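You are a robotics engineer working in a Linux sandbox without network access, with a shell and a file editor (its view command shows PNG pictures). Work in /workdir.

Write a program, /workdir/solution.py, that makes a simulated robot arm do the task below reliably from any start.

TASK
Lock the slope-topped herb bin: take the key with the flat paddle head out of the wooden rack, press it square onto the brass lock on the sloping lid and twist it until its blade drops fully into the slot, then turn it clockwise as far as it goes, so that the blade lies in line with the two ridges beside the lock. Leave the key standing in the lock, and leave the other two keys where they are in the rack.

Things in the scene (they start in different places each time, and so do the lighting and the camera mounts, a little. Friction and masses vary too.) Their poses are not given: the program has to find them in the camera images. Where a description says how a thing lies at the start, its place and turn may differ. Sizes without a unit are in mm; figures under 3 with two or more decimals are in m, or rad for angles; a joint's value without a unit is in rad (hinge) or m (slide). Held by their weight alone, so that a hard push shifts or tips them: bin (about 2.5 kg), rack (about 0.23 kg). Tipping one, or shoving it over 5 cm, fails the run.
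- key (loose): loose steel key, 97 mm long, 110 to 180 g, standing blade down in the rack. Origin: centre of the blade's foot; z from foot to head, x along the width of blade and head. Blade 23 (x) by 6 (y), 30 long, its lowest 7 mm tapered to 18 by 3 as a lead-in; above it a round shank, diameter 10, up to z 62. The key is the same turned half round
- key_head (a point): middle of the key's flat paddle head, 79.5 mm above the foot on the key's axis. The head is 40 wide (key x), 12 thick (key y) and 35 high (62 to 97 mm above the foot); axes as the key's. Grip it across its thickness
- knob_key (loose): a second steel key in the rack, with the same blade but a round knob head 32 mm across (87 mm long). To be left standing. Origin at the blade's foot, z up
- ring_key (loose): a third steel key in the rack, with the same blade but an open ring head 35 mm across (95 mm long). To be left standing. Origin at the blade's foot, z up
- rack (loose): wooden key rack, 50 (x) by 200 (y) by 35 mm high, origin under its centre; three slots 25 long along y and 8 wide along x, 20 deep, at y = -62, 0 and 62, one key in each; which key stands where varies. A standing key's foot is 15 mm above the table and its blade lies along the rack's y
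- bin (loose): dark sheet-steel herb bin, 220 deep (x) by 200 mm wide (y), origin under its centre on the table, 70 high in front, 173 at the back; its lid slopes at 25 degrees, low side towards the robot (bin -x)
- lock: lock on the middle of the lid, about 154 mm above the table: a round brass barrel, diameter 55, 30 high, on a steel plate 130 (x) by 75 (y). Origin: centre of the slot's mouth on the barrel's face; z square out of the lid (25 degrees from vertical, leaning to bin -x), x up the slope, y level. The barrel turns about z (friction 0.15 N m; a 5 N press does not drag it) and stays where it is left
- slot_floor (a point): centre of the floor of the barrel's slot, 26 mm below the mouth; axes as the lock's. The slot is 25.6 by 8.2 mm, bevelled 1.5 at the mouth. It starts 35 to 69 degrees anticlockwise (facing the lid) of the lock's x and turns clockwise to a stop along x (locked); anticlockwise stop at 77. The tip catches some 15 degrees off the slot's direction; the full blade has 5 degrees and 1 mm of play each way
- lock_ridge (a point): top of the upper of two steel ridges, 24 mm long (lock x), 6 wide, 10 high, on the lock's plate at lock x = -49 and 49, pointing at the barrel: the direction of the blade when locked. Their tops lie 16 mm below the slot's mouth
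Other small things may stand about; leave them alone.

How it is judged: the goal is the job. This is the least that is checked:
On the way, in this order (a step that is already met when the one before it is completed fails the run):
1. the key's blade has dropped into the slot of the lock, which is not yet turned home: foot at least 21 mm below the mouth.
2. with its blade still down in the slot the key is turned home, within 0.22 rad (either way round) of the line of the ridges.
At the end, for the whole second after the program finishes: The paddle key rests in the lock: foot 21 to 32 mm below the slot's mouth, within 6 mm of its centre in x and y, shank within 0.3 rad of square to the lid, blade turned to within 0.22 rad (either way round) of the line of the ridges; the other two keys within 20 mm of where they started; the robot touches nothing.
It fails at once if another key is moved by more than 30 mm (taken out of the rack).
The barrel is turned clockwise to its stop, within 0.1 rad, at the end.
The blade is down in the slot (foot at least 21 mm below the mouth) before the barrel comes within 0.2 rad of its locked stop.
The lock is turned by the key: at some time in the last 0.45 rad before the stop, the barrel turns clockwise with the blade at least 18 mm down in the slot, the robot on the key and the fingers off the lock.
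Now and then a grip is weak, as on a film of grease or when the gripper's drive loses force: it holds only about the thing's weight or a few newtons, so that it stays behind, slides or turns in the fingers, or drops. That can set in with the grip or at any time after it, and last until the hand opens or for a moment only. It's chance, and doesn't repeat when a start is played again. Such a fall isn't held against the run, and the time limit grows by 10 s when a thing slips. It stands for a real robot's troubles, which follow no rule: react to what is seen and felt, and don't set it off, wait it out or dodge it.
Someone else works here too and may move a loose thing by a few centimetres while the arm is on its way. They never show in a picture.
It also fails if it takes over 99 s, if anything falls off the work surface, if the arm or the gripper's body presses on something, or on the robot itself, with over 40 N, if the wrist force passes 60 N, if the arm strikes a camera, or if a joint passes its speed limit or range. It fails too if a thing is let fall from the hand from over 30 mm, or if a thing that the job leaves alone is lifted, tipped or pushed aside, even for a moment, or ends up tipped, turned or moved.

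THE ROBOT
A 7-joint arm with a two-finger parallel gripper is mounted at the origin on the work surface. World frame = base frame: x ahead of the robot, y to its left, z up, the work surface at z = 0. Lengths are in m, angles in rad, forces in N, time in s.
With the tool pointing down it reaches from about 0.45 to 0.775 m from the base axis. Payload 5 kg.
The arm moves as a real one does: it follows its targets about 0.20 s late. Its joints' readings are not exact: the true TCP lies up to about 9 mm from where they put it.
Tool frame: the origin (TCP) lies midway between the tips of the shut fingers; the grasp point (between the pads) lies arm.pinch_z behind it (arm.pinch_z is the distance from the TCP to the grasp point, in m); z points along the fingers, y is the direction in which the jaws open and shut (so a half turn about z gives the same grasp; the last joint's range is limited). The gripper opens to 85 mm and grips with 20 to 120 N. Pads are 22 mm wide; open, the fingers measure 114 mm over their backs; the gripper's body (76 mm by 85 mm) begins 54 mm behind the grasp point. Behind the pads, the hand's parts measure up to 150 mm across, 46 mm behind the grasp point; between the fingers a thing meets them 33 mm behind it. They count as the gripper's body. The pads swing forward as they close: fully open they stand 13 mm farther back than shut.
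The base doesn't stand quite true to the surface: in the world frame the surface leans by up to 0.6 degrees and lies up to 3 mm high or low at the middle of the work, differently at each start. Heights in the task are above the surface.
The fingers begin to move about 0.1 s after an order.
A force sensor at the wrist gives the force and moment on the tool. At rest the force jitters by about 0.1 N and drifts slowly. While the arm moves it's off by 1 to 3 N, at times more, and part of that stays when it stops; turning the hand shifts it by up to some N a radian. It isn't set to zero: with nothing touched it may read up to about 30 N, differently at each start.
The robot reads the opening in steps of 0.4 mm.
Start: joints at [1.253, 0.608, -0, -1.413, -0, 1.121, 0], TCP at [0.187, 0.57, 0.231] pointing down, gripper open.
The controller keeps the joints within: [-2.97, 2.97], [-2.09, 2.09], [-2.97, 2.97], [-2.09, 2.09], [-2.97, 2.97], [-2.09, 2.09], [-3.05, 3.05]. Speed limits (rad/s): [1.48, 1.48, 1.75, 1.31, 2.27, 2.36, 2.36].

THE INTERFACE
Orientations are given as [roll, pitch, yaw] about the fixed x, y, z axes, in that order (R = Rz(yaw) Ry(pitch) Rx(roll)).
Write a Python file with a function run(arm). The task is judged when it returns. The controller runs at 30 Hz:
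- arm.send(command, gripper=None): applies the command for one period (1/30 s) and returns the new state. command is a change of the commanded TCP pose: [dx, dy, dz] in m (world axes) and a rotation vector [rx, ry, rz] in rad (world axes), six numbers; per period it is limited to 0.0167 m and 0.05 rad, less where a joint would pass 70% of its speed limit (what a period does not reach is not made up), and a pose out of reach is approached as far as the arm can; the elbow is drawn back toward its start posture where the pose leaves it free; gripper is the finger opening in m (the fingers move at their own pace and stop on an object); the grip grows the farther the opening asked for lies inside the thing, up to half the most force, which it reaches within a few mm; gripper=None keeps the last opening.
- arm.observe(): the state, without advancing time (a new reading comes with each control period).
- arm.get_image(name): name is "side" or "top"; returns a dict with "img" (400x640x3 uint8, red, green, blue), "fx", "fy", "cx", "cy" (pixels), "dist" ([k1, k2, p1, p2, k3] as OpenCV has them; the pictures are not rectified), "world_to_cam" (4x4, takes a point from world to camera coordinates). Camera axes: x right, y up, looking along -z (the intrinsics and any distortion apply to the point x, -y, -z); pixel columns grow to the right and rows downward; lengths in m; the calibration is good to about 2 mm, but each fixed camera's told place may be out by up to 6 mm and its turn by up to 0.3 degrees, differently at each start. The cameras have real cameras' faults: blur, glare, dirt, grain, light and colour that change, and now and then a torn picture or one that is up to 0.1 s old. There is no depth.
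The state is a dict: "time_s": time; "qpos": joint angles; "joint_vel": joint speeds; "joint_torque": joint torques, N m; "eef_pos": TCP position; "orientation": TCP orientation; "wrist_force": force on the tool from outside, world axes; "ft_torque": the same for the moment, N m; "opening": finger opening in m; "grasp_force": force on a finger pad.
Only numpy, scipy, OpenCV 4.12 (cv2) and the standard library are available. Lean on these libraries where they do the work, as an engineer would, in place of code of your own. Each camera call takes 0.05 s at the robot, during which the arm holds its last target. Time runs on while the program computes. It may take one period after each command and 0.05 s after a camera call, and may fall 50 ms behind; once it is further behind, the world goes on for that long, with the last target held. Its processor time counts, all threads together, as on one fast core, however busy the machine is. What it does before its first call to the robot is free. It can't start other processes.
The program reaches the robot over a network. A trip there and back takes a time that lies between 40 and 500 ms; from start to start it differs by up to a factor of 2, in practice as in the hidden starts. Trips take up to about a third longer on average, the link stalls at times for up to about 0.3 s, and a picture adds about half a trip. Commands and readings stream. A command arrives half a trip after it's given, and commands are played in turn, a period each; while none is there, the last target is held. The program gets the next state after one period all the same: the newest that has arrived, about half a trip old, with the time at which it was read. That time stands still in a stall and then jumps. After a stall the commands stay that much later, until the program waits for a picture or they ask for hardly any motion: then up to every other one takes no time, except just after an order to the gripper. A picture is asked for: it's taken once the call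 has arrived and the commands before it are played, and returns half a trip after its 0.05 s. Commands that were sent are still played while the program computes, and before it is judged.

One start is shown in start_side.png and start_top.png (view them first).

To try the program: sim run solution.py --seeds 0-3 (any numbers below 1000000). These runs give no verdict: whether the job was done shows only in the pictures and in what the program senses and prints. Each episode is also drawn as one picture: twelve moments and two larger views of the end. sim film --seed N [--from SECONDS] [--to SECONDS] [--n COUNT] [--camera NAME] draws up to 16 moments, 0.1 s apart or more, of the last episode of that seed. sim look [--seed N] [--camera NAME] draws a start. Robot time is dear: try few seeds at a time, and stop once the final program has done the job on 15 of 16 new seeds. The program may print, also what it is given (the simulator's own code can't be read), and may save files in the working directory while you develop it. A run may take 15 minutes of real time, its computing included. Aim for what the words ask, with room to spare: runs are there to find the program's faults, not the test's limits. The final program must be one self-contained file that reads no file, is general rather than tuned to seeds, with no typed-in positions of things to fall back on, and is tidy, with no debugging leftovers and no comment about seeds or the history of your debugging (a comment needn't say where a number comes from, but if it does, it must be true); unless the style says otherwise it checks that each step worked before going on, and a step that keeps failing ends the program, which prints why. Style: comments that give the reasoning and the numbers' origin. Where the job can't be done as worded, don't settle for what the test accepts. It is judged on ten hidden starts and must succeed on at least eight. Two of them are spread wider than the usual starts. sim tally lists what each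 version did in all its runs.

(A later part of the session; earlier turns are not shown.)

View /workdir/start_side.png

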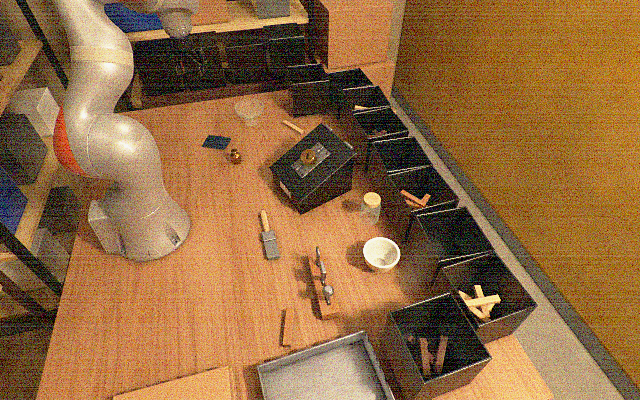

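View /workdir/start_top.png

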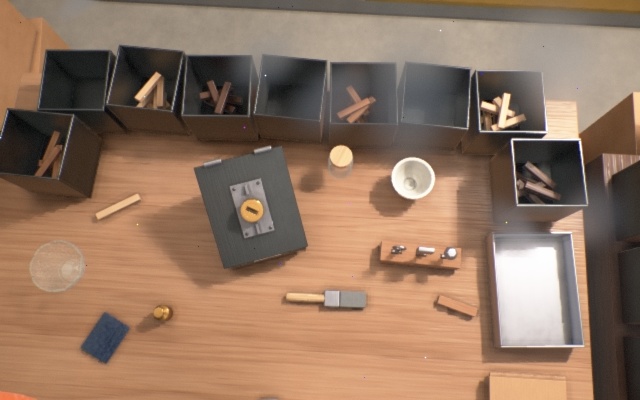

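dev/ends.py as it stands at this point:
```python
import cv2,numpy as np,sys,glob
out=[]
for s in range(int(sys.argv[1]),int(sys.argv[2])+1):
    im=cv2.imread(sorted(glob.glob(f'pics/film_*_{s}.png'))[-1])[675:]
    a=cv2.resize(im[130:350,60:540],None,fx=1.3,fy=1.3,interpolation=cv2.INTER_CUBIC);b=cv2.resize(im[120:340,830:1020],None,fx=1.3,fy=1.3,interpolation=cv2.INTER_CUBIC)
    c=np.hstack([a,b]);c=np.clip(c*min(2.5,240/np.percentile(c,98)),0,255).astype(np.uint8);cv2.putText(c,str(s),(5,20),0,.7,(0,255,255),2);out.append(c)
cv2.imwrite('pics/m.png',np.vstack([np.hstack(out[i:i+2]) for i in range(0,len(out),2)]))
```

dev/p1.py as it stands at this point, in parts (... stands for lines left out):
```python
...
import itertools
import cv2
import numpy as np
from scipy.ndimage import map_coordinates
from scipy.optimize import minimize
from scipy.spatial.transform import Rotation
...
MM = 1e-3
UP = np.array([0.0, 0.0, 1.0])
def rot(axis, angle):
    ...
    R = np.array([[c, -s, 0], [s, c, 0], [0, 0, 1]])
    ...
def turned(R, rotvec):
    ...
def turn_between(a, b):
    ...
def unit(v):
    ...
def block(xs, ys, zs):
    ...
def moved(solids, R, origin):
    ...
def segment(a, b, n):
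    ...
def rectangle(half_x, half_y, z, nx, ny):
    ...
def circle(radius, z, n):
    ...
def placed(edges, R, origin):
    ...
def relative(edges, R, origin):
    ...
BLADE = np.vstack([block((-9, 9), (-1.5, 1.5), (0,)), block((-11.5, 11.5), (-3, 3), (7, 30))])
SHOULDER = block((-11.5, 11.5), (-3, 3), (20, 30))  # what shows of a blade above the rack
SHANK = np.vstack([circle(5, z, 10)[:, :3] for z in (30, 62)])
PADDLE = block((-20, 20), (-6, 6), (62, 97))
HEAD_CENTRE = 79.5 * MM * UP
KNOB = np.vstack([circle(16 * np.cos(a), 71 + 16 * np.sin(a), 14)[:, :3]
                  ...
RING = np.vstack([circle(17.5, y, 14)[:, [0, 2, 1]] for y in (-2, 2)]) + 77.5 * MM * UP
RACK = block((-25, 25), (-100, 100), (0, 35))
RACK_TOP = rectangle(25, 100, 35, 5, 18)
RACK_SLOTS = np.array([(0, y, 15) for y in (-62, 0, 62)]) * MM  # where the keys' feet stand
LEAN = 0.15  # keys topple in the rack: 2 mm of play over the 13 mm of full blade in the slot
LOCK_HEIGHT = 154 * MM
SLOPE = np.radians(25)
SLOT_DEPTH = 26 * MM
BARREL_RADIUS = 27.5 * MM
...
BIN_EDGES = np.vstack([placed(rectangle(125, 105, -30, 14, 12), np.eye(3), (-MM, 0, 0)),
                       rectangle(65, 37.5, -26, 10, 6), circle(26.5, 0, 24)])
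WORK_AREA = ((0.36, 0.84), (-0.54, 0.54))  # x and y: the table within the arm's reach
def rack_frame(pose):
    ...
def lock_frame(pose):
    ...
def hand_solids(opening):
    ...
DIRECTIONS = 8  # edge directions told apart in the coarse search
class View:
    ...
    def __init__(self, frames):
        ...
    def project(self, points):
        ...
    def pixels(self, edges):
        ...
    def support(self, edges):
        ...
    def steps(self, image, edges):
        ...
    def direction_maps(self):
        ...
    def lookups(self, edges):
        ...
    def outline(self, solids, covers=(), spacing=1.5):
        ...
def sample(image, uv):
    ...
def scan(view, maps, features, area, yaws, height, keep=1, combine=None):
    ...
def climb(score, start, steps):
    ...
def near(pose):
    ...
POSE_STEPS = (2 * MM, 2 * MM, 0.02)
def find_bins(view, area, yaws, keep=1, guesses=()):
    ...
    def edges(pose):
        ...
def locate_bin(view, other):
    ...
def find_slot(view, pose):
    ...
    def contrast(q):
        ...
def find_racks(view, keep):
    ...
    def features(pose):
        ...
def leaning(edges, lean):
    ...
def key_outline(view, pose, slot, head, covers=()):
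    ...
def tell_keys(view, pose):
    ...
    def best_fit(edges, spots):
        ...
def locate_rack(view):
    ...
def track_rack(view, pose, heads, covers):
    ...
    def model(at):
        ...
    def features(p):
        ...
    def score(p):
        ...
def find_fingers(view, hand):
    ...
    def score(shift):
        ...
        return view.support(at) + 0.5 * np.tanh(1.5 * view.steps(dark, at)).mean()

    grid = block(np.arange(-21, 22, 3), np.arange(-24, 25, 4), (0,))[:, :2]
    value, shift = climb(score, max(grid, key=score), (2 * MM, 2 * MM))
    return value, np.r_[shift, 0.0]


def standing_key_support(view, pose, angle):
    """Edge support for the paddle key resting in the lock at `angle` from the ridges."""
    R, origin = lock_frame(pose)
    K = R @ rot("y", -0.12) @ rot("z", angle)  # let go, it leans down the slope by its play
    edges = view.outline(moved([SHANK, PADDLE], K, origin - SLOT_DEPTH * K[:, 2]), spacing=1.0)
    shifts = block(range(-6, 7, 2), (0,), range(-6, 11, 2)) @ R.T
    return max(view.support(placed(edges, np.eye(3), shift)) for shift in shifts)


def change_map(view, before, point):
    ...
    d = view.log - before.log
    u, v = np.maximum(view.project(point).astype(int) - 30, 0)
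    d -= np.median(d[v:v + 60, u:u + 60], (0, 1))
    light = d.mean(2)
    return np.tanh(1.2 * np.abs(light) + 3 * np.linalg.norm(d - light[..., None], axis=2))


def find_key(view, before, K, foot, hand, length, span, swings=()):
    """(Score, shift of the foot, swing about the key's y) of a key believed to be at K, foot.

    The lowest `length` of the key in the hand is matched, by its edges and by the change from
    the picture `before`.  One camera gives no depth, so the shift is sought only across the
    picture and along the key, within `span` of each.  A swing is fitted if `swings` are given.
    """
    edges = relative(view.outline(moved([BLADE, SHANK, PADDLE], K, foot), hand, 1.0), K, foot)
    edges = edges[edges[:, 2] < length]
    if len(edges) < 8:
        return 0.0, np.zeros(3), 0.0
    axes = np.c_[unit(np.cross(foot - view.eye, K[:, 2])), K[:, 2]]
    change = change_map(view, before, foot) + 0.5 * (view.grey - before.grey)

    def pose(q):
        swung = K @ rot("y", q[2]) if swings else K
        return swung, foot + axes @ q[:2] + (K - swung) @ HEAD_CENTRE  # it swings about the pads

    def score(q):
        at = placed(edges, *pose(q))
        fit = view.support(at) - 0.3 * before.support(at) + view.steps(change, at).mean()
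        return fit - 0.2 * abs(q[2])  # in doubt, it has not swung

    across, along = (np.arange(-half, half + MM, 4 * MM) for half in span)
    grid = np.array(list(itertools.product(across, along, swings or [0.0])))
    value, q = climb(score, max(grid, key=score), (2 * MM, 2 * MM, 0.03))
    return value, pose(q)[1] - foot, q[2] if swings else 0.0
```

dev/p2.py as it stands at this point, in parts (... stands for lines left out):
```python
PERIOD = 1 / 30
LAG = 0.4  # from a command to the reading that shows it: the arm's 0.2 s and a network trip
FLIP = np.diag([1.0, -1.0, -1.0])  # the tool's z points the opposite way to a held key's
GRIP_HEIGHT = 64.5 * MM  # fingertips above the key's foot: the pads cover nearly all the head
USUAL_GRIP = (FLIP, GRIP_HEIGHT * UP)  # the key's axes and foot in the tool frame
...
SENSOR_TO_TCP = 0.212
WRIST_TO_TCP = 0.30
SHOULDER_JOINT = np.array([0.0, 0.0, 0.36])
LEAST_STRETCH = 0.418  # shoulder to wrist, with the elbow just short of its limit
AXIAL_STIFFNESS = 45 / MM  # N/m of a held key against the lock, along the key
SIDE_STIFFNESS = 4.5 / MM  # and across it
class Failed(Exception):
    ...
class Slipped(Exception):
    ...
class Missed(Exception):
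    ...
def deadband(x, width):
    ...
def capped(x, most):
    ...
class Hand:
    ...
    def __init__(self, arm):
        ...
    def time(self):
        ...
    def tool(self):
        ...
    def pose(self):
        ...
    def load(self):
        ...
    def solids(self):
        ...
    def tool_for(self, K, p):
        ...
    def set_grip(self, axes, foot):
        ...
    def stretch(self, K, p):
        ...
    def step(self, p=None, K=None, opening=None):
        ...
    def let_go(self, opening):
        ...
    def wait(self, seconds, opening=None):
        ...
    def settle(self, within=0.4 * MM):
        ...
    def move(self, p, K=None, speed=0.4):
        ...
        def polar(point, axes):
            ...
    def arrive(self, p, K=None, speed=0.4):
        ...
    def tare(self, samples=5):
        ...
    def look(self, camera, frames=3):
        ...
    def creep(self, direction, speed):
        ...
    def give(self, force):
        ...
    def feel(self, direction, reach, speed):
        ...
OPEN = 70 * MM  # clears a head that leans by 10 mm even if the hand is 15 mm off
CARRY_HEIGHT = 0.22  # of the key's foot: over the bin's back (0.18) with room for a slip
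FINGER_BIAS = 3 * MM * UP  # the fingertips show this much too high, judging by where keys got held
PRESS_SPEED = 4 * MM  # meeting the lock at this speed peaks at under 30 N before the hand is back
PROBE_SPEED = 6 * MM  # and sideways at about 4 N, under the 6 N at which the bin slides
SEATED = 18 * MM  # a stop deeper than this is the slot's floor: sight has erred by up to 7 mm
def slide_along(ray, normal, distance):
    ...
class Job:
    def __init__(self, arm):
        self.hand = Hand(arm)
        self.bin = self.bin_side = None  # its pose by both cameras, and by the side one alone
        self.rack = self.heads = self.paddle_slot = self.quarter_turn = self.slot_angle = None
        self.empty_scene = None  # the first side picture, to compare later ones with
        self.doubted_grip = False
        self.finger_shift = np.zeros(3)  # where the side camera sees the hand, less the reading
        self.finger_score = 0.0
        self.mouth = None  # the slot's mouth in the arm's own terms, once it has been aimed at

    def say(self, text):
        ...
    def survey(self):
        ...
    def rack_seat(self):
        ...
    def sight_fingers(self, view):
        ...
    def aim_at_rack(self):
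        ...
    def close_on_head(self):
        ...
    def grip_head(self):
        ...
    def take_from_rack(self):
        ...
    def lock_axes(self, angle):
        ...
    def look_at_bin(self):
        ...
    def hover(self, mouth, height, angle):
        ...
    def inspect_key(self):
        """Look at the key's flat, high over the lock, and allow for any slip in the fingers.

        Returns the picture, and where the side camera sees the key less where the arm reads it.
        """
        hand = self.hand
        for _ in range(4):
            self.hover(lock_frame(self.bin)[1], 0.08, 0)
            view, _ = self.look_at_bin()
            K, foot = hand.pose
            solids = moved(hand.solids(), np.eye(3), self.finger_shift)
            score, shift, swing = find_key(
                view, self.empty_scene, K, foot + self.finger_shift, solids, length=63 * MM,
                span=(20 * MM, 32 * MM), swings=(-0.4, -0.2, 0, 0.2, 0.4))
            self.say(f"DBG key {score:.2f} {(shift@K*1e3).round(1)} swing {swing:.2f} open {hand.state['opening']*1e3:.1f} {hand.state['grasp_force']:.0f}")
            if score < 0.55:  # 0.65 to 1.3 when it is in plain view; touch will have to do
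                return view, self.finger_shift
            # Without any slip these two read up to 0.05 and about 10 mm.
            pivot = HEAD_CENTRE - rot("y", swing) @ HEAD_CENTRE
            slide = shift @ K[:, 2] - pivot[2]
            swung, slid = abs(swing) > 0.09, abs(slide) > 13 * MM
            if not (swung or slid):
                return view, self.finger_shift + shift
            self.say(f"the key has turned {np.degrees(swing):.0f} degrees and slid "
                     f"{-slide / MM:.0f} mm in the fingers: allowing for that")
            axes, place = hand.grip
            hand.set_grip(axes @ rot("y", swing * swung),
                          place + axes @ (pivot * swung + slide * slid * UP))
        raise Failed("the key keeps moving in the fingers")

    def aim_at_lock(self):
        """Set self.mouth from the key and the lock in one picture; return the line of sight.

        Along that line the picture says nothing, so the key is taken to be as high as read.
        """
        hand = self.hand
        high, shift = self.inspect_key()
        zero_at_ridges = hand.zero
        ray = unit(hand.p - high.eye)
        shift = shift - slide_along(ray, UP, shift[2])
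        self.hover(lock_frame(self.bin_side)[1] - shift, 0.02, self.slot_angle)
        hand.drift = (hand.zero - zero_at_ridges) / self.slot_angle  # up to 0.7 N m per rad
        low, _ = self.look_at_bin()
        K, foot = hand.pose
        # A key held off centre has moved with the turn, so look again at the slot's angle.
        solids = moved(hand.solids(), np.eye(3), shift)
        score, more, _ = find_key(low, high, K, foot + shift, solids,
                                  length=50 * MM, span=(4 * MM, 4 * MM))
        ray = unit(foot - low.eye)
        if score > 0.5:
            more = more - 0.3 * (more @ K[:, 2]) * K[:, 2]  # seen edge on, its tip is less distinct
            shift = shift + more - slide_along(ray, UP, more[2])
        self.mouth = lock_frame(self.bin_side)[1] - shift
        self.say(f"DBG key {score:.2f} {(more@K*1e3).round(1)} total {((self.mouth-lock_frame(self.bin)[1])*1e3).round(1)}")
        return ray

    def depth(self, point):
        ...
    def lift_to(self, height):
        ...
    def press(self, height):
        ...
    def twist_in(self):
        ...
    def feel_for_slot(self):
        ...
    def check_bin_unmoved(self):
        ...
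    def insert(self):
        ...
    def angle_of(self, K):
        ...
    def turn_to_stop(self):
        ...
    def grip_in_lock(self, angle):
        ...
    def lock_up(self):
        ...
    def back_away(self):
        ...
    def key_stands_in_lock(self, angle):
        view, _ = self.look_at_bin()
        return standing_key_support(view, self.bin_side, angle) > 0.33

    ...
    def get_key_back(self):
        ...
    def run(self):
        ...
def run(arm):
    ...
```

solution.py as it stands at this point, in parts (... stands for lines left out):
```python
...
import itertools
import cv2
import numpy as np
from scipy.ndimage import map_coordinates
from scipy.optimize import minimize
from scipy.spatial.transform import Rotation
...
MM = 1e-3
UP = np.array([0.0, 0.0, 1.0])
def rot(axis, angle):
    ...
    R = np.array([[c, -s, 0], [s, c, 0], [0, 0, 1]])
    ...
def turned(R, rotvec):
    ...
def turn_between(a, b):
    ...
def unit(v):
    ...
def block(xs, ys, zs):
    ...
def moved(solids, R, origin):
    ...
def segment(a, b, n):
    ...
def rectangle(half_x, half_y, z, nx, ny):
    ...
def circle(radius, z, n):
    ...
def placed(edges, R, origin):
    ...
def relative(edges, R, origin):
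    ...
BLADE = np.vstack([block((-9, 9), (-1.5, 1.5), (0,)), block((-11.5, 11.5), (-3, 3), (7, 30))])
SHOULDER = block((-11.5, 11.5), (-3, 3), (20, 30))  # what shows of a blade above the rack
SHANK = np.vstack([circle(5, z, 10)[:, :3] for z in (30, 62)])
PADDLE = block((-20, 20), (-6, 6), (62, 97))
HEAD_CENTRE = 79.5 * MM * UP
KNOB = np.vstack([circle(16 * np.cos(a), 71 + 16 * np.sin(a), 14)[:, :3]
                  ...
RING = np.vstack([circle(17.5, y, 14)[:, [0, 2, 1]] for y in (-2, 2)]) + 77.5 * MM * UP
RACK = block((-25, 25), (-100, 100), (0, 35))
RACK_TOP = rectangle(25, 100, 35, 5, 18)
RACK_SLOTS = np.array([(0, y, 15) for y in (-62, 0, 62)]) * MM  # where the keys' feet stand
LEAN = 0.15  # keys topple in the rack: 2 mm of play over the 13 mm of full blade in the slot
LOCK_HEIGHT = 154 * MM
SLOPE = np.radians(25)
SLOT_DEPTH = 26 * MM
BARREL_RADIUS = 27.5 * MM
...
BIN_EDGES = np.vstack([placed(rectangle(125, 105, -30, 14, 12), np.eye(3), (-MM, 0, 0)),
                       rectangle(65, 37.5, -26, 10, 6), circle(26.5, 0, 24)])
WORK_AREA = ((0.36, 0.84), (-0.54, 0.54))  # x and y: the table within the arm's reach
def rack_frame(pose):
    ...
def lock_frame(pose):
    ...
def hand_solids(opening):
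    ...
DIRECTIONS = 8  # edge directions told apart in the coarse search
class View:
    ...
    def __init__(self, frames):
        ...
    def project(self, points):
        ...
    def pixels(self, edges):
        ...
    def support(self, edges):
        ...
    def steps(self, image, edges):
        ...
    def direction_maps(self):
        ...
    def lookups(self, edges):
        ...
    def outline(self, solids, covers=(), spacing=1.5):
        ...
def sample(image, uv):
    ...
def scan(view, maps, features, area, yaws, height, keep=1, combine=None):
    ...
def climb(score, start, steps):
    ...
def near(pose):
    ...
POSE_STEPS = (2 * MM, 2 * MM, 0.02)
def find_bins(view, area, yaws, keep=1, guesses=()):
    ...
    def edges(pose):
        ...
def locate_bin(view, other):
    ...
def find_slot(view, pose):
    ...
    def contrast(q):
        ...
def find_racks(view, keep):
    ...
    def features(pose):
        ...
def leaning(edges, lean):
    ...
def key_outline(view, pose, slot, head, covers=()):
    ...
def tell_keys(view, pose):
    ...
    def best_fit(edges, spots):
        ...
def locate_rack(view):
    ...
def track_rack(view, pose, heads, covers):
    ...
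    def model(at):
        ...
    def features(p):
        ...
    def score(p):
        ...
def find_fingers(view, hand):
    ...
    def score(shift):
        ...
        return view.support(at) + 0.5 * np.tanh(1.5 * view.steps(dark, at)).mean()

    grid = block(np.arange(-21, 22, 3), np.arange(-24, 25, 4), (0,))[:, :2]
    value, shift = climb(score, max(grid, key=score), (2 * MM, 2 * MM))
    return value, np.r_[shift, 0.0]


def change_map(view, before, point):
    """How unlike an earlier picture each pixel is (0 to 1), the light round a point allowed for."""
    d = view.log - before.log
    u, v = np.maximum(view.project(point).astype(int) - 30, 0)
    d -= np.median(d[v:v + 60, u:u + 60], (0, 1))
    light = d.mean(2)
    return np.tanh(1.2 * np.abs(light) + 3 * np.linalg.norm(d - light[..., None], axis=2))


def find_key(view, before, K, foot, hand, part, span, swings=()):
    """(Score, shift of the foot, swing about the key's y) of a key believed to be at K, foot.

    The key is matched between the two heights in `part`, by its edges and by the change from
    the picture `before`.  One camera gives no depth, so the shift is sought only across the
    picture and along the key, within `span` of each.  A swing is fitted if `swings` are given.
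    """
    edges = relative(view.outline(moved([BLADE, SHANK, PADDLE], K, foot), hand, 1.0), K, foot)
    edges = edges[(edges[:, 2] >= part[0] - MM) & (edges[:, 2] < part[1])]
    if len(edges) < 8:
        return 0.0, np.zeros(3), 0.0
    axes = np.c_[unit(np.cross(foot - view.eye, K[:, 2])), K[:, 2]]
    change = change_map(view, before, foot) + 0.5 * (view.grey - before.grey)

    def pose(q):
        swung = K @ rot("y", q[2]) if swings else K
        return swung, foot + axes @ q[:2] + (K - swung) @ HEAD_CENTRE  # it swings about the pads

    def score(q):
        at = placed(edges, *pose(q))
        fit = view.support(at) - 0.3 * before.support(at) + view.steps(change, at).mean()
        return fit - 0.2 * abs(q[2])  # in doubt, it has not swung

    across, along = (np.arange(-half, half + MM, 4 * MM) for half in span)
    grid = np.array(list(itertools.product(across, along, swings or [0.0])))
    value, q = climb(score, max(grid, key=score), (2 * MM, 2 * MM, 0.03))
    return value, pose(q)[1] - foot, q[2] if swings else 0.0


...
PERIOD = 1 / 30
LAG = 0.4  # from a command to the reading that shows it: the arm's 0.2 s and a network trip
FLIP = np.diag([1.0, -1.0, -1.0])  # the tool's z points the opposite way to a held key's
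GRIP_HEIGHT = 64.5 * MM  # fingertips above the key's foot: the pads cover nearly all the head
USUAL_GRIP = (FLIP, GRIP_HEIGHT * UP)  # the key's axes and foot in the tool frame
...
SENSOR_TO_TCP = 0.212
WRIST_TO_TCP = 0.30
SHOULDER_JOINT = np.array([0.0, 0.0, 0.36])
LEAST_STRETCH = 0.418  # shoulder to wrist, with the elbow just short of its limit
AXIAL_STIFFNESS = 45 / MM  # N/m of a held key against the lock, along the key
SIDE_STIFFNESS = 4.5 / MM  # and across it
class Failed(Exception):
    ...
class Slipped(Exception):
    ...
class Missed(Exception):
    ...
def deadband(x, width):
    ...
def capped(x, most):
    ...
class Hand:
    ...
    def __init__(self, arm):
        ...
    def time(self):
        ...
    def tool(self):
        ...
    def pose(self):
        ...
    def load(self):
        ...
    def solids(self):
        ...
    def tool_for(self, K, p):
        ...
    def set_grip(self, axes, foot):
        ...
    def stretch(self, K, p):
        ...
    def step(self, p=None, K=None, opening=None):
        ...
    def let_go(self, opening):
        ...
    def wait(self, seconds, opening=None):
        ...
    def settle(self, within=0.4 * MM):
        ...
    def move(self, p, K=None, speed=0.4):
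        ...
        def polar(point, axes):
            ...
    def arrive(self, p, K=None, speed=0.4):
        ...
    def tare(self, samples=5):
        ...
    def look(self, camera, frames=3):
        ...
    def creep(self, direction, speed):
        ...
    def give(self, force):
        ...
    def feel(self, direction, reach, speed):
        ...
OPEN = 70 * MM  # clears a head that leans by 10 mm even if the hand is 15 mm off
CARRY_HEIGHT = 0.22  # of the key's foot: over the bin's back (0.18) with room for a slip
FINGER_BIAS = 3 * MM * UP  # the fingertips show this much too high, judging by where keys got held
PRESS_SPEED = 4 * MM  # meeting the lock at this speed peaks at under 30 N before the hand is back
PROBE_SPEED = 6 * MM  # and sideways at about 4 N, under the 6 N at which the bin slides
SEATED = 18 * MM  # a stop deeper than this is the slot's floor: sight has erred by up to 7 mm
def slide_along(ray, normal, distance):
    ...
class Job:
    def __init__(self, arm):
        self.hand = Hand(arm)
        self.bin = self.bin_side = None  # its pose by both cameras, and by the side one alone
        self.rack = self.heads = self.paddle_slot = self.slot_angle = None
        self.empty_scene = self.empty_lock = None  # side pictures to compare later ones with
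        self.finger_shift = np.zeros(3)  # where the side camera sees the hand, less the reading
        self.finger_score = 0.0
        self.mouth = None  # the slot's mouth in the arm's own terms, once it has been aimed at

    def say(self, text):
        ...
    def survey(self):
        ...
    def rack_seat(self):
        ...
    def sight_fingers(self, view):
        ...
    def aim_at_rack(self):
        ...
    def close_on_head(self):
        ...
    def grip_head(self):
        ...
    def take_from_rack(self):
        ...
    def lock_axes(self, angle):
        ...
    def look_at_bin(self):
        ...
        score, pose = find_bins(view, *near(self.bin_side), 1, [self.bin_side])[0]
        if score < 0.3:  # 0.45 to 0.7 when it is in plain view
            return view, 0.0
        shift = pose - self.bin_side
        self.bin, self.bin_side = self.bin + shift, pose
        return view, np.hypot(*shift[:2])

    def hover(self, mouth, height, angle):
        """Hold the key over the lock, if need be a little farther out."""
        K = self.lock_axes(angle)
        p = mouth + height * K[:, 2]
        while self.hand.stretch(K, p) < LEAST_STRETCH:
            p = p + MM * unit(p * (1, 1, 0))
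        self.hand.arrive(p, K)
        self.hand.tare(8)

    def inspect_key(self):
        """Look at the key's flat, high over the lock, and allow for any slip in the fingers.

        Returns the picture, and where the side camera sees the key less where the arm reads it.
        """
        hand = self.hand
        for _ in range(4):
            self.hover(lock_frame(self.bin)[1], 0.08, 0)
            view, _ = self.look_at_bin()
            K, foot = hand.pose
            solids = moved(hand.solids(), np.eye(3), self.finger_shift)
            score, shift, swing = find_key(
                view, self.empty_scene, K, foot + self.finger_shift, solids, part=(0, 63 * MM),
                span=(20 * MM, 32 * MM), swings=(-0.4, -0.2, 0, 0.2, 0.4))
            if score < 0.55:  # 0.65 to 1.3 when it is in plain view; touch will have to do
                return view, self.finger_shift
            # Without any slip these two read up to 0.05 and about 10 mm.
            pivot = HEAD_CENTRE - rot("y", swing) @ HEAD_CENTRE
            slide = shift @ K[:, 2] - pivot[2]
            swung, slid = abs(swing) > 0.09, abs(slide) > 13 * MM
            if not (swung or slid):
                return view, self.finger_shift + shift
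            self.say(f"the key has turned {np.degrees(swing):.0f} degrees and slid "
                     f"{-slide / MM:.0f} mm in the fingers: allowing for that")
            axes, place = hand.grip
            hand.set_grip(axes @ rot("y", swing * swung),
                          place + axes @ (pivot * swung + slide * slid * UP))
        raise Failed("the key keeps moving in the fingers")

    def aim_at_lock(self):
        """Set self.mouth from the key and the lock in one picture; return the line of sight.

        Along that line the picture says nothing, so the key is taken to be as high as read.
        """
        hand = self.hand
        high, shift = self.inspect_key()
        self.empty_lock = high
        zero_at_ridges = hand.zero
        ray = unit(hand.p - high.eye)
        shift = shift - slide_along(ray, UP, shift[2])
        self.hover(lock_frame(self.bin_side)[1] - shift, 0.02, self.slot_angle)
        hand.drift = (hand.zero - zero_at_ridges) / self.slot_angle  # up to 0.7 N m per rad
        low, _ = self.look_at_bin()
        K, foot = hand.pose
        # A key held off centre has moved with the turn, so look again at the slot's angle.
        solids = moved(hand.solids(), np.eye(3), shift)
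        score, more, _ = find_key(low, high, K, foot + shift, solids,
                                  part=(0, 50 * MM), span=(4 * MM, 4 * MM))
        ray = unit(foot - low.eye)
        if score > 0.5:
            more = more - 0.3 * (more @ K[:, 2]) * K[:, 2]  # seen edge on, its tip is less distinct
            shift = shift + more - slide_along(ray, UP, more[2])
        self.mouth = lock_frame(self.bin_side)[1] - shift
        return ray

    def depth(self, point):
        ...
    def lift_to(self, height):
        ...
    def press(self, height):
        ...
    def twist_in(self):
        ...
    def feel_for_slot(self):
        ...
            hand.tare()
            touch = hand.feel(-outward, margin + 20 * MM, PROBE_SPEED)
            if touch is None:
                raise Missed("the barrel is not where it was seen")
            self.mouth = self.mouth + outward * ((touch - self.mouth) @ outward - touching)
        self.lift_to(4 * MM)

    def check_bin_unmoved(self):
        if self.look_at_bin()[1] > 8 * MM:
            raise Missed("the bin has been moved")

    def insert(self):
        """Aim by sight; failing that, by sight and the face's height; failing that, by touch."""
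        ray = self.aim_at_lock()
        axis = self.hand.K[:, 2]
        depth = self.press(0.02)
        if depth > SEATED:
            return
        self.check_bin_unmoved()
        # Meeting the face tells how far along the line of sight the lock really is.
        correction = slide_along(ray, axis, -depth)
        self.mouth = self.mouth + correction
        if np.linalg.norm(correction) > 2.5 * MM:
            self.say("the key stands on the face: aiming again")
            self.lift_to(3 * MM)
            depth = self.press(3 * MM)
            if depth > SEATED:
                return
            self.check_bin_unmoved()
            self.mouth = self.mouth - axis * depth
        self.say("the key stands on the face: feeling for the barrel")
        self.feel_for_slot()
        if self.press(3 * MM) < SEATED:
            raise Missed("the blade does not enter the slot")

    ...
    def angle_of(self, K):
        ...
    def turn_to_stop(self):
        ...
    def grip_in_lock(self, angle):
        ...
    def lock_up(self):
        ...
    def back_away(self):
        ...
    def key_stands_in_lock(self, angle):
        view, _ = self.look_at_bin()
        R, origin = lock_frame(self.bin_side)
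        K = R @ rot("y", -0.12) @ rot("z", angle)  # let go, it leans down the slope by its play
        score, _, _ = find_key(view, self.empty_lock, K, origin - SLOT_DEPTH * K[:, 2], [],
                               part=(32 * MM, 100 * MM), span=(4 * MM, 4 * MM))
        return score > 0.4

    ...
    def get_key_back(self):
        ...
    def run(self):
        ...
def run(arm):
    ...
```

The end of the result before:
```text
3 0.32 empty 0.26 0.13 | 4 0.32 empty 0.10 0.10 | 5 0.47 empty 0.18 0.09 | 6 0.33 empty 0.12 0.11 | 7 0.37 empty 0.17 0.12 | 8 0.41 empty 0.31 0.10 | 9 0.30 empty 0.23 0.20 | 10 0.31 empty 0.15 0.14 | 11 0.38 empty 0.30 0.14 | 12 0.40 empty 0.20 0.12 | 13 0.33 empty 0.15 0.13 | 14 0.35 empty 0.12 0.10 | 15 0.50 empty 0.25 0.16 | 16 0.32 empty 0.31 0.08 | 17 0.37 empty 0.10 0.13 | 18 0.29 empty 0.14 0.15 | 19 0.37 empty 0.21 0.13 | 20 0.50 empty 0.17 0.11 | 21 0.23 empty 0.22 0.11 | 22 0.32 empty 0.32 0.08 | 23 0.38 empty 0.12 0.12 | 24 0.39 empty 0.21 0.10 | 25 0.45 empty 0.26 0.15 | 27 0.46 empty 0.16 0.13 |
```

```bash
cd /workdir; python3 - <<'E'
def rep(s,a,b):
    assert s.count(a)==1,a
    return s.replace(a,b)
def between(s,a,b,new):
    i=s.index(a);j=s.index(b,i);return s[:i]+new+s[j:]
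s=open('dev/p1.py').read()
s=between(s,"def standing_key_support","def change_map(","")
s=rep(s,"def find_key(view, before, K, foot, hand, length, span, swings=()):","def find_key(view, before, K, foot, hand, part, span, swings=()):")
s=rep(s,'''    The lowest `length` of the key in the hand is matched, by its edges and by the change from
''','''    The key is matched between the two heights in `part`, by its edges and by the change from
''')
s=rep(s,"edges[edges[:, 2] < length]","edges[(edges[:, 2] >= part[0] - MM) & (edges[:, 2] < part[1])]")
open('dev/p1.py','w').write(s)
s=open('dev/p2.py').read()
s=rep(s,"length=63 * MM","part=(0, 63 * MM)");s=rep(s,"length=50 * MM","part=(0, 50 * MM)")
s=rep(s,"        return standing_key_support(view, self.bin_side, angle) > 0.33\n",'''        R, origin = lock_frame(self.bin_side)
        K = R @ rot("y", -0.12) @ rot("z", angle)  # let go, it leans down the slope by its play
        score, _, _ = find_key(view, self.empty_lock, K, origin - SLOT_DEPTH * K[:, 2], [],
                               part=(32 * MM, 100 * MM), span=(4 * MM, 4 * MM))
        return score > 0.4  # 0.5 to 1.2 when it is there
''')
s=rep(s,"        high, shift = self.inspect_key()\n","        high, shift = self.inspect_key()\n        self.empty_lock = high\n")
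s=rep(s,"self.empty_scene = None  # the first side picture, to compare later ones with\n        self.doubted_grip = False","self.empty_scene = self.empty_lock = None  # side pictures to compare later ones with\n        self.doubted_grip = False")
s=rep(s,"        low, _ = self.look_at_bin()\n","        low = self.check_bin_unmoved()\n")
s=between(s,"    def check_bin_unmoved","    def insert","")
s=rep(s,"    def hover(",'''    def check_bin_unmoved(self):
        """A new side picture, provided that the bin stands where it last stood."""
        view, distance = self.look_at_bin()
        if distance > 10 * MM:
            raise Missed("the bin has been moved")
        return view

    def hover(''')
open('dev/p2.py','w').write(s)
E
cat dev/p1.py dev/p2.py > dev/b.py; grep -v 'say(f"DBG' dev/b.py > solution.py; grep -n -i 'DBG\|seed' solution.py; awk 'length>100' solution.py; python3 -m py_compile solution.py
for r in 102-103 200-207; do sim run solution.py --seeds $r | tee -a dev/f3.txt | sed 's/peaks (forces.*limit)://' | grep -v drawn; done; python3 dev/ends.py 200 207
```

View /workdir/pics/m.png

```text
seed 102: ran (55.33 s, 1.44 s of it while the program computed)
   {'wrist_N': 25.44, 'joint_speed': 0.52}; upsets: ['bin was moved 26 mm at 22.0 s']
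  printed:
      1.7 s  paddle key in slot 1 of the rack, lock's slot at 42 degrees
     16.2 s  key taken from the rack
     23.6 s  the bin has been moved: trying again
     46.2 s  blade down in the slot
     50.5 s  stop felt with the hand 8 deg past the ridges
     53.9 s  done: the key stands in the lock
seed 103: ran (73.87 s, 2.0 s of it while the program computed)
   {'wrist_N': 20.55, 'joint_speed': 0.5}; upsets: ['bin was moved 18 mm at 20.3 s']
  printed:
      1.3 s  paddle key in slot 2 of the rack, lock's slot at 64 degrees
     15.2 s  key taken from the rack
     21.9 s  the bin has been moved: trying again
     36.4 s  the key stands on the face: aiming again
     42.0 s  the key stands on the face: feeling for the barrel
     63.9 s  blade down in the slot
     69.3 s  stop felt with the hand 7 deg past the ridges
     72.5 s  done: the key stands in the lock
2 run
seed 200: ran (50.28 s, 1.42 s of it while the program computed)
   {'wrist_N': 21.96, 'joint_speed': 0.41}
  printed:
      1.8 s  paddle key in slot 2 of the rack, lock's slot at 67 degrees
     17.0 s  key taken from the rack
     40.0 s  blade down in the slot
     45.4 s  stop felt with the hand 8 deg past the ridges
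     48.8 s  done: the key stands in the lock
seed 201: ran (45.33 s, 1.57 s of it while the program computed)
   {'wrist_N': 27.43, 'joint_speed': 0.39}
  printed:
      1.8 s  paddle key in slot 3 of the rack, lock's slot at 50 degrees
     16.9 s  key taken from the rack
     35.9 s  blade down in the slot
     40.5 s  stop felt with the hand 8 deg past the ridges
     43.9 s  done: the key stands in the lock
seed 202: ran (47.18 s, 1.66 s of it while the program computed)
   {'wrist_N': 20.5, 'joint_speed': 0.41}
  printed:
      1.8 s  paddle key in slot 2 of the rack, lock's slot at 52 degrees
     16.9 s  key taken from the rack
     37.9 s  blade down in the slot
     42.4 s  stop felt with the hand 7 deg past the ridges
     45.7 s  done: the key stands in the lock
seed 203: ran (64.04 s, 1.38 s of it while the program computed)
   {'wrist_N': 24.4, 'joint_speed': 0.38}
  printed:
      1.3 s  paddle key in slot 2 of the rack, lock's slot at 46 degrees
     16.2 s  key taken from the rack
     33.4 s  the key stands on the face: feeling for the barrel
     55.3 s  blade down in the slot
     59.4 s  stop felt with the hand 7 deg past the ridges
     62.6 s  done: the key stands in the lock
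seed 204: ran (62.38 s, 1.67 s of it while the program computed)
   {'wrist_N': 17.77, 'joint_speed': 0.41}
  printed:
      1.2 s  paddle key in slot 3 of the rack, lock's slot at 68 degrees
     15.5 s  key taken from the rack
     32.8 s  the blade is in the slot but stops short: the key may have slid: trying again
     52.7 s  blade down in the slot
     57.9 s  stop felt with the hand 8 deg past the ridges
     61.0 s  done: the key stands in the lock
seed 205: ran (65.29 s, 1.78 s of it while the program computed)
   {'wrist_N': 25.27, 'joint_speed': 0.39}; upsets: ['bin was moved 21 mm at 31.0 s']
  printed:
      1.4 s  paddle key in slot 3 of the rack, lock's slot at 45 degrees
     18.8 s  key taken from the rack
     35.8 s  the bin has been moved: trying again
     55.8 s  blade down in the slot
     60.2 s  stop felt with the hand 8 deg past the ridges
     63.9 s  done: the key stands in the lock
seed 206: ran (51.21 s, 1.44 s of it while the program computed)
   {'wrist_N': 23.54, 'joint_speed': 0.41}
  printed:
      1.9 s  paddle key in slot 3 of the rack, lock's slot at 69 degrees
     19.0 s  key taken from the rack
     41.0 s  blade down in the slot
     46.2 s  stop felt with the hand 8 deg past the ridges
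     49.7 s  done: the key stands in the lock
seed 207: ran (45.43 s, 1.49 s of it while the program computed)
   {'wrist_N': 28.73, 'joint_speed': 0.38}; upsets: ['bin was moved 16 mm at 5.2 s']
  printed:
      1.9 s  paddle key in slot 3 of the rack, lock's slot at 36 degrees
     16.8 s  key taken from the rack
     36.8 s  blade down in the slot
     40.4 s  stop felt with the hand 7 deg past the ridges
     44.0 s  done: the key stands in the lock
8 run
```

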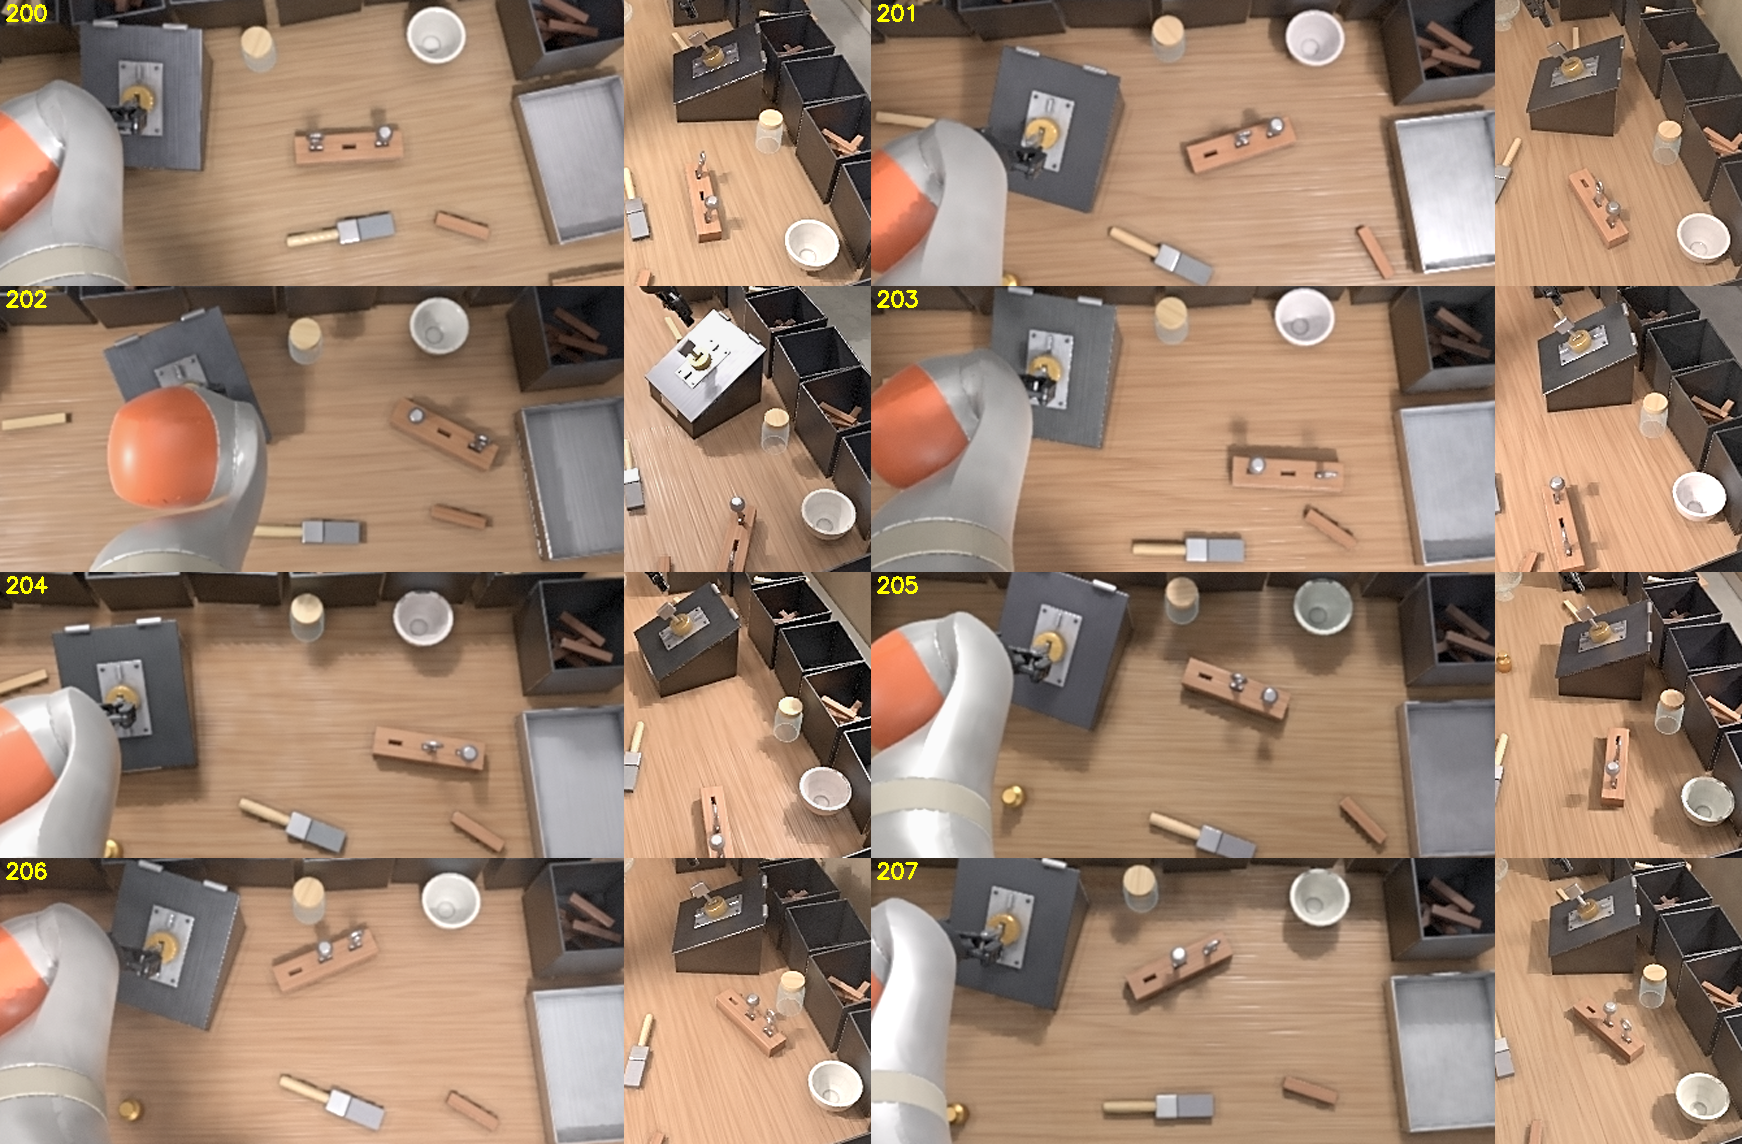

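```bash
cd /workdir; sim run solution.py --seeds 208-215 | tee -a dev/f3.txt | sed 's/peaks (forces.*limit)://' | grep -v drawn; python3 dev/ends.py 208 215; sim tally | tail -25; grep -n 'open(\|^import\|^from' solution.py
```

View /workdir/pics/m.png

```text
seed 208: ran (53.35 s, 1.32 s of it while the program computed)
   {'wrist_N': 26.86, 'joint_speed': 0.44}
  printed:
      1.9 s  paddle key in slot 2 of the rack, lock's slot at 61 degrees
     16.5 s  key taken from the rack
     33.5 s  the key stands on the face: aiming again
     43.3 s  blade down in the slot
     48.4 s  stop felt with the hand 7 deg past the ridges
     51.9 s  done: the key stands in the lock
seed 209: ran (46.44 s, 1.42 s of it while the program computed)
   {'wrist_N': 25.83, 'joint_speed': 0.38}
  printed:
      1.6 s  paddle key in slot 2 of the rack, lock's slot at 40 degrees
     16.2 s  key taken from the rack
     37.8 s  blade down in the slot
     41.6 s  stop felt with the hand 7 deg past the ridges
     45.0 s  done: the key stands in the lock
seed 210: ran (77.04 s, 1.82 s of it while the program computed)
   {'wrist_N': 18.53, 'joint_speed': 0.4}
  printed:
      1.7 s  paddle key in slot 1 of the rack, lock's slot at 49 degrees
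     16.9 s  key taken from the rack
     34.3 s  the key stands on the face: aiming again
     41.5 s  the blade is in the slot but stops short: the key may have slid: trying again
     58.7 s  the key stands on the face: aiming again
     68.1 s  blade down in the slot
     72.4 s  stop felt with the hand 7 deg past the ridges
     75.6 s  done: the key stands in the lock
seed 211: ran (45.66 s, 1.63 s of it while the program computed)
   {'wrist_N': 25.93, 'joint_speed': 0.35}
  printed:
      1.4 s  paddle key in slot 2 of the rack, lock's slot at 42 degrees
     16.9 s  key taken from the rack
     36.5 s  blade down in the slot
     40.9 s  stop felt with the hand 7 deg past the ridges
     44.2 s  done: the key stands in the lock
seed 212: ran (67.43 s, 1.43 s of it while the program computed)
   {'wrist_N': 25.6, 'joint_speed': 0.44}
  printed:
      1.8 s  paddle key in slot 1 of the rack, lock's slot at 62 degrees
     17.0 s  key taken from the rack
     35.6 s  the key stands on the face: feeling for the barrel
     57.5 s  blade down in the slot
     62.5 s  stop felt with the hand 8 deg past the ridges
     66.0 s  done: the key stands in the lock
seed 213: ran (47.79 s, 1.72 s of it while the program computed)
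   {'wrist_N': 23.58, 'joint_speed': 0.44}
  printed:
      1.8 s  paddle key in slot 3 of the rack, lock's slot at 66 degrees
     17.0 s  key taken from the rack
     37.6 s  blade down in the slot
     42.8 s  stop felt with the hand 8 deg past the ridges
     46.3 s  done: the key stands in the lock
seed 214: ran (50.09 s, 1.49 s of it while the program computed)
   {'wrist_N': 14.27, 'joint_speed': 0.45}; upsets: ['bin was moved 24 mm at 21.2 s']
  printed:
      1.2 s  paddle key in slot 2 of the rack, lock's slot at 58 degrees
     15.7 s  key taken from the rack
     22.5 s  the bin has been moved: trying again
     40.9 s  blade down in the slot
     45.5 s  stop felt with the hand 7 deg past the ridges
     48.7 s  done: the key stands in the lock
seed 215: ran (77.05 s, 1.56 s of it while the program computed)
   {'wrist_N': 4.87, 'joint_speed': 0.43}; upsets: ['bin was moved 25 mm at 21.3 s']
  printed:
      1.2 s  paddle key in slot 1 of the rack, lock's slot at 63 degrees
     15.2 s  key taken from the rack
     22.8 s  the bin has been moved: trying again
     40.3 s  the key stands on the face: aiming again
     46.0 s  the key stands on the face: feeling for the barrel
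     67.2 s  blade down in the slot
     72.3 s  stop felt with the hand 7 deg past the ridges
     75.7 s  done: the key stands in the lock
8 run
version 1, dev/cap.py: 12 runs, on seeds 0-11; peak wrist force 0 N, highest fall 0 mm, largest shift of a thing to be left alone 12 mm
version 2, dev/ex.py: 2 runs, on seeds 1-2; peak wrist force 42 N, highest fall 0 mm, largest shift of a thing to be left alone 12 mm
version 3, dev/cur.py: 4 runs, on seeds 0-3; peak wrist force 24 N, highest fall 0 mm, largest shift of a thing to be left alone 16 mm
version 4, dev/cur.py: 8 runs, on seeds 3-10; peak wrist force 38 N, highest fall 0 mm, largest shift of a thing to be left alone 14 mm
version 5, dev/cur.py: 8 runs, on seeds 11-18; peak wrist force 28 N, highest fall 114 mm, largest shift of a thing to be left alone 48 mm
version 6, dev/cur.py: 8 runs, on seeds 12-13,19-24; peak wrist force 27 N, highest fall 0 mm, largest shift of a thing to be left alone 12 mm
version 7, dev/cur.py: 1 runs, on seeds 25; peak wrist force 20 N, highest fall 0 mm, largest shift of a thing to be left alone 12 mm
version 8, dev/i2.py: 1 runs, on seeds 26; peak wrist force 25 N, highest fall 1 mm, largest shift of a thing to be left alone 6 mm
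version 9, dev/cur.py: 1 runs, on seeds 27; peak wrist force 19 N, highest fall 0 mm, largest shift of a thing to be left alone 13 mm
version 10, solution.py: 16 runs, on seeds 100-115; peak wrist force 28 N, highest fall 0 mm, largest shift of a thing to be left alone 16 mm
version 11, solution.py as it stands: 18 runs, on seeds 102-103,200-215; peak wrist force 29 N, highest fall 0 mm, largest shift of a thing to be left alone 15 mm
9:import itertools
11:import cv2
12:import numpy as np
13:from scipy.ndimage import map_coordinates
14:from scipy.optimize import minimize
15:from scipy.spatial.transform import Rotation
```

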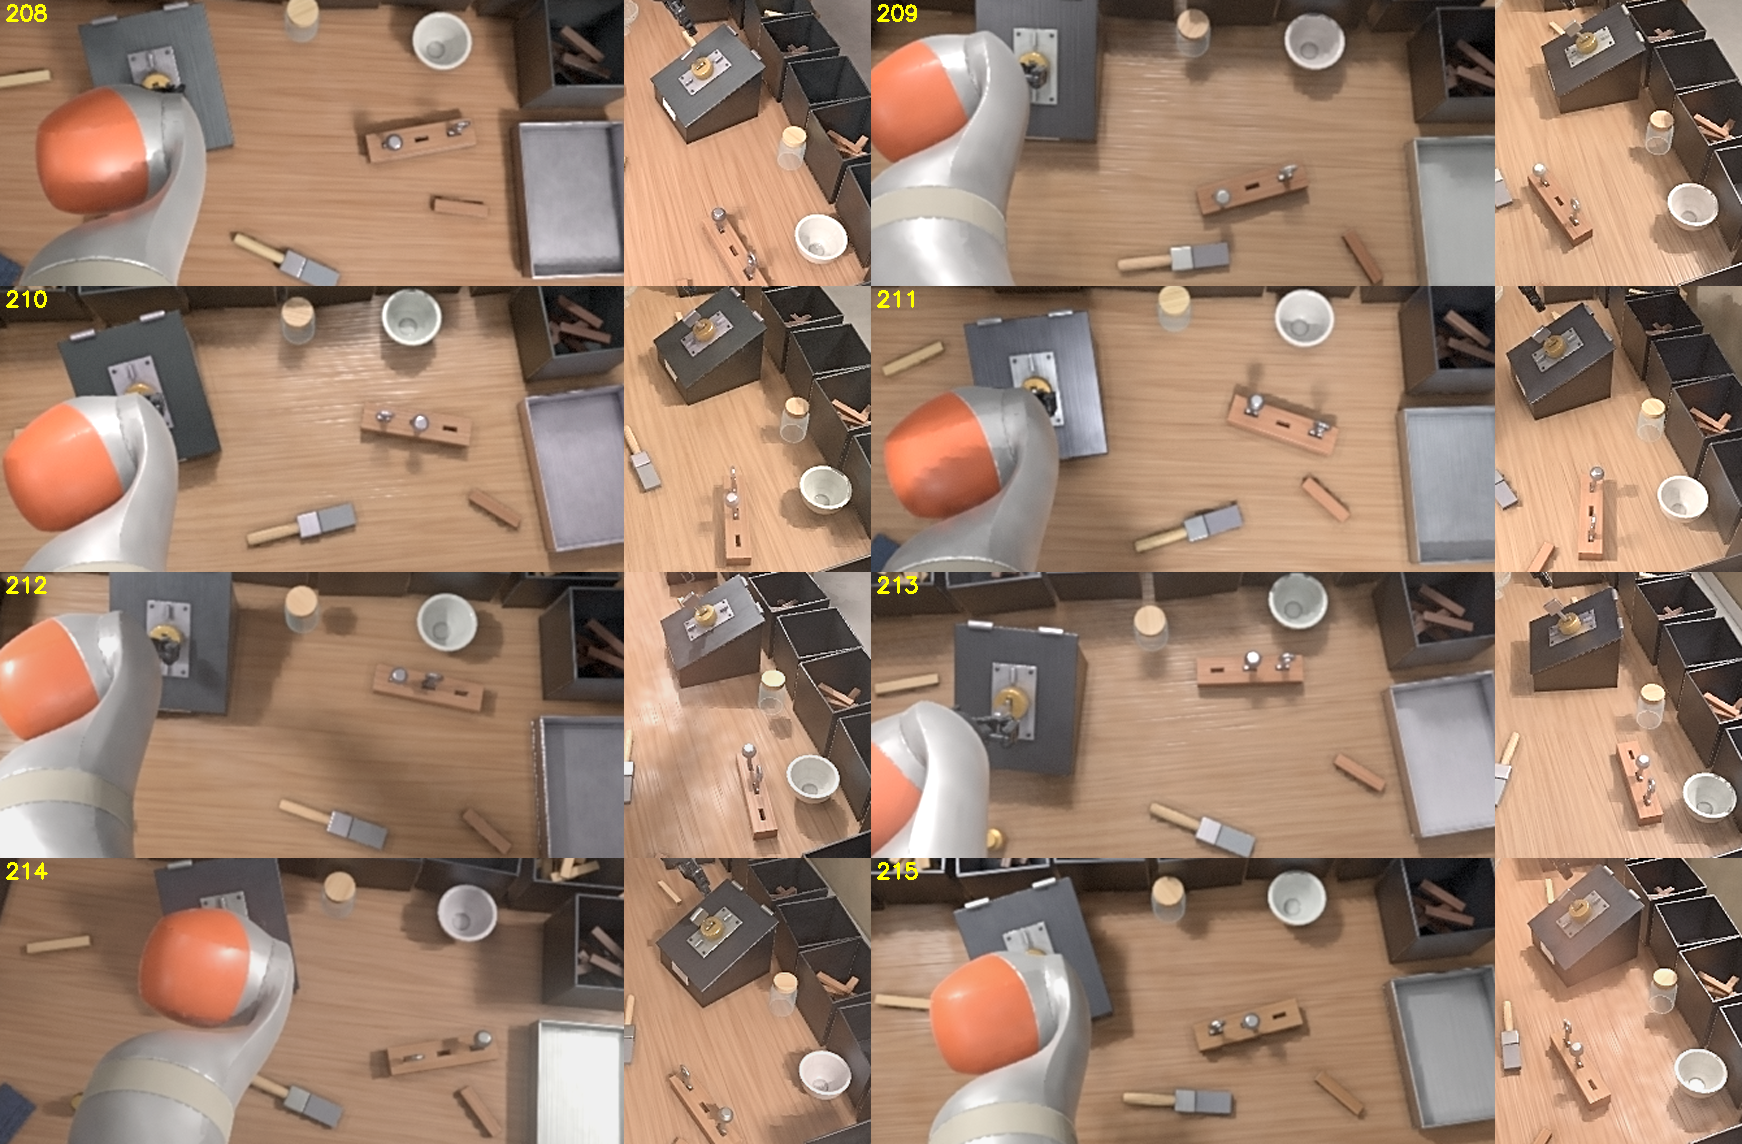

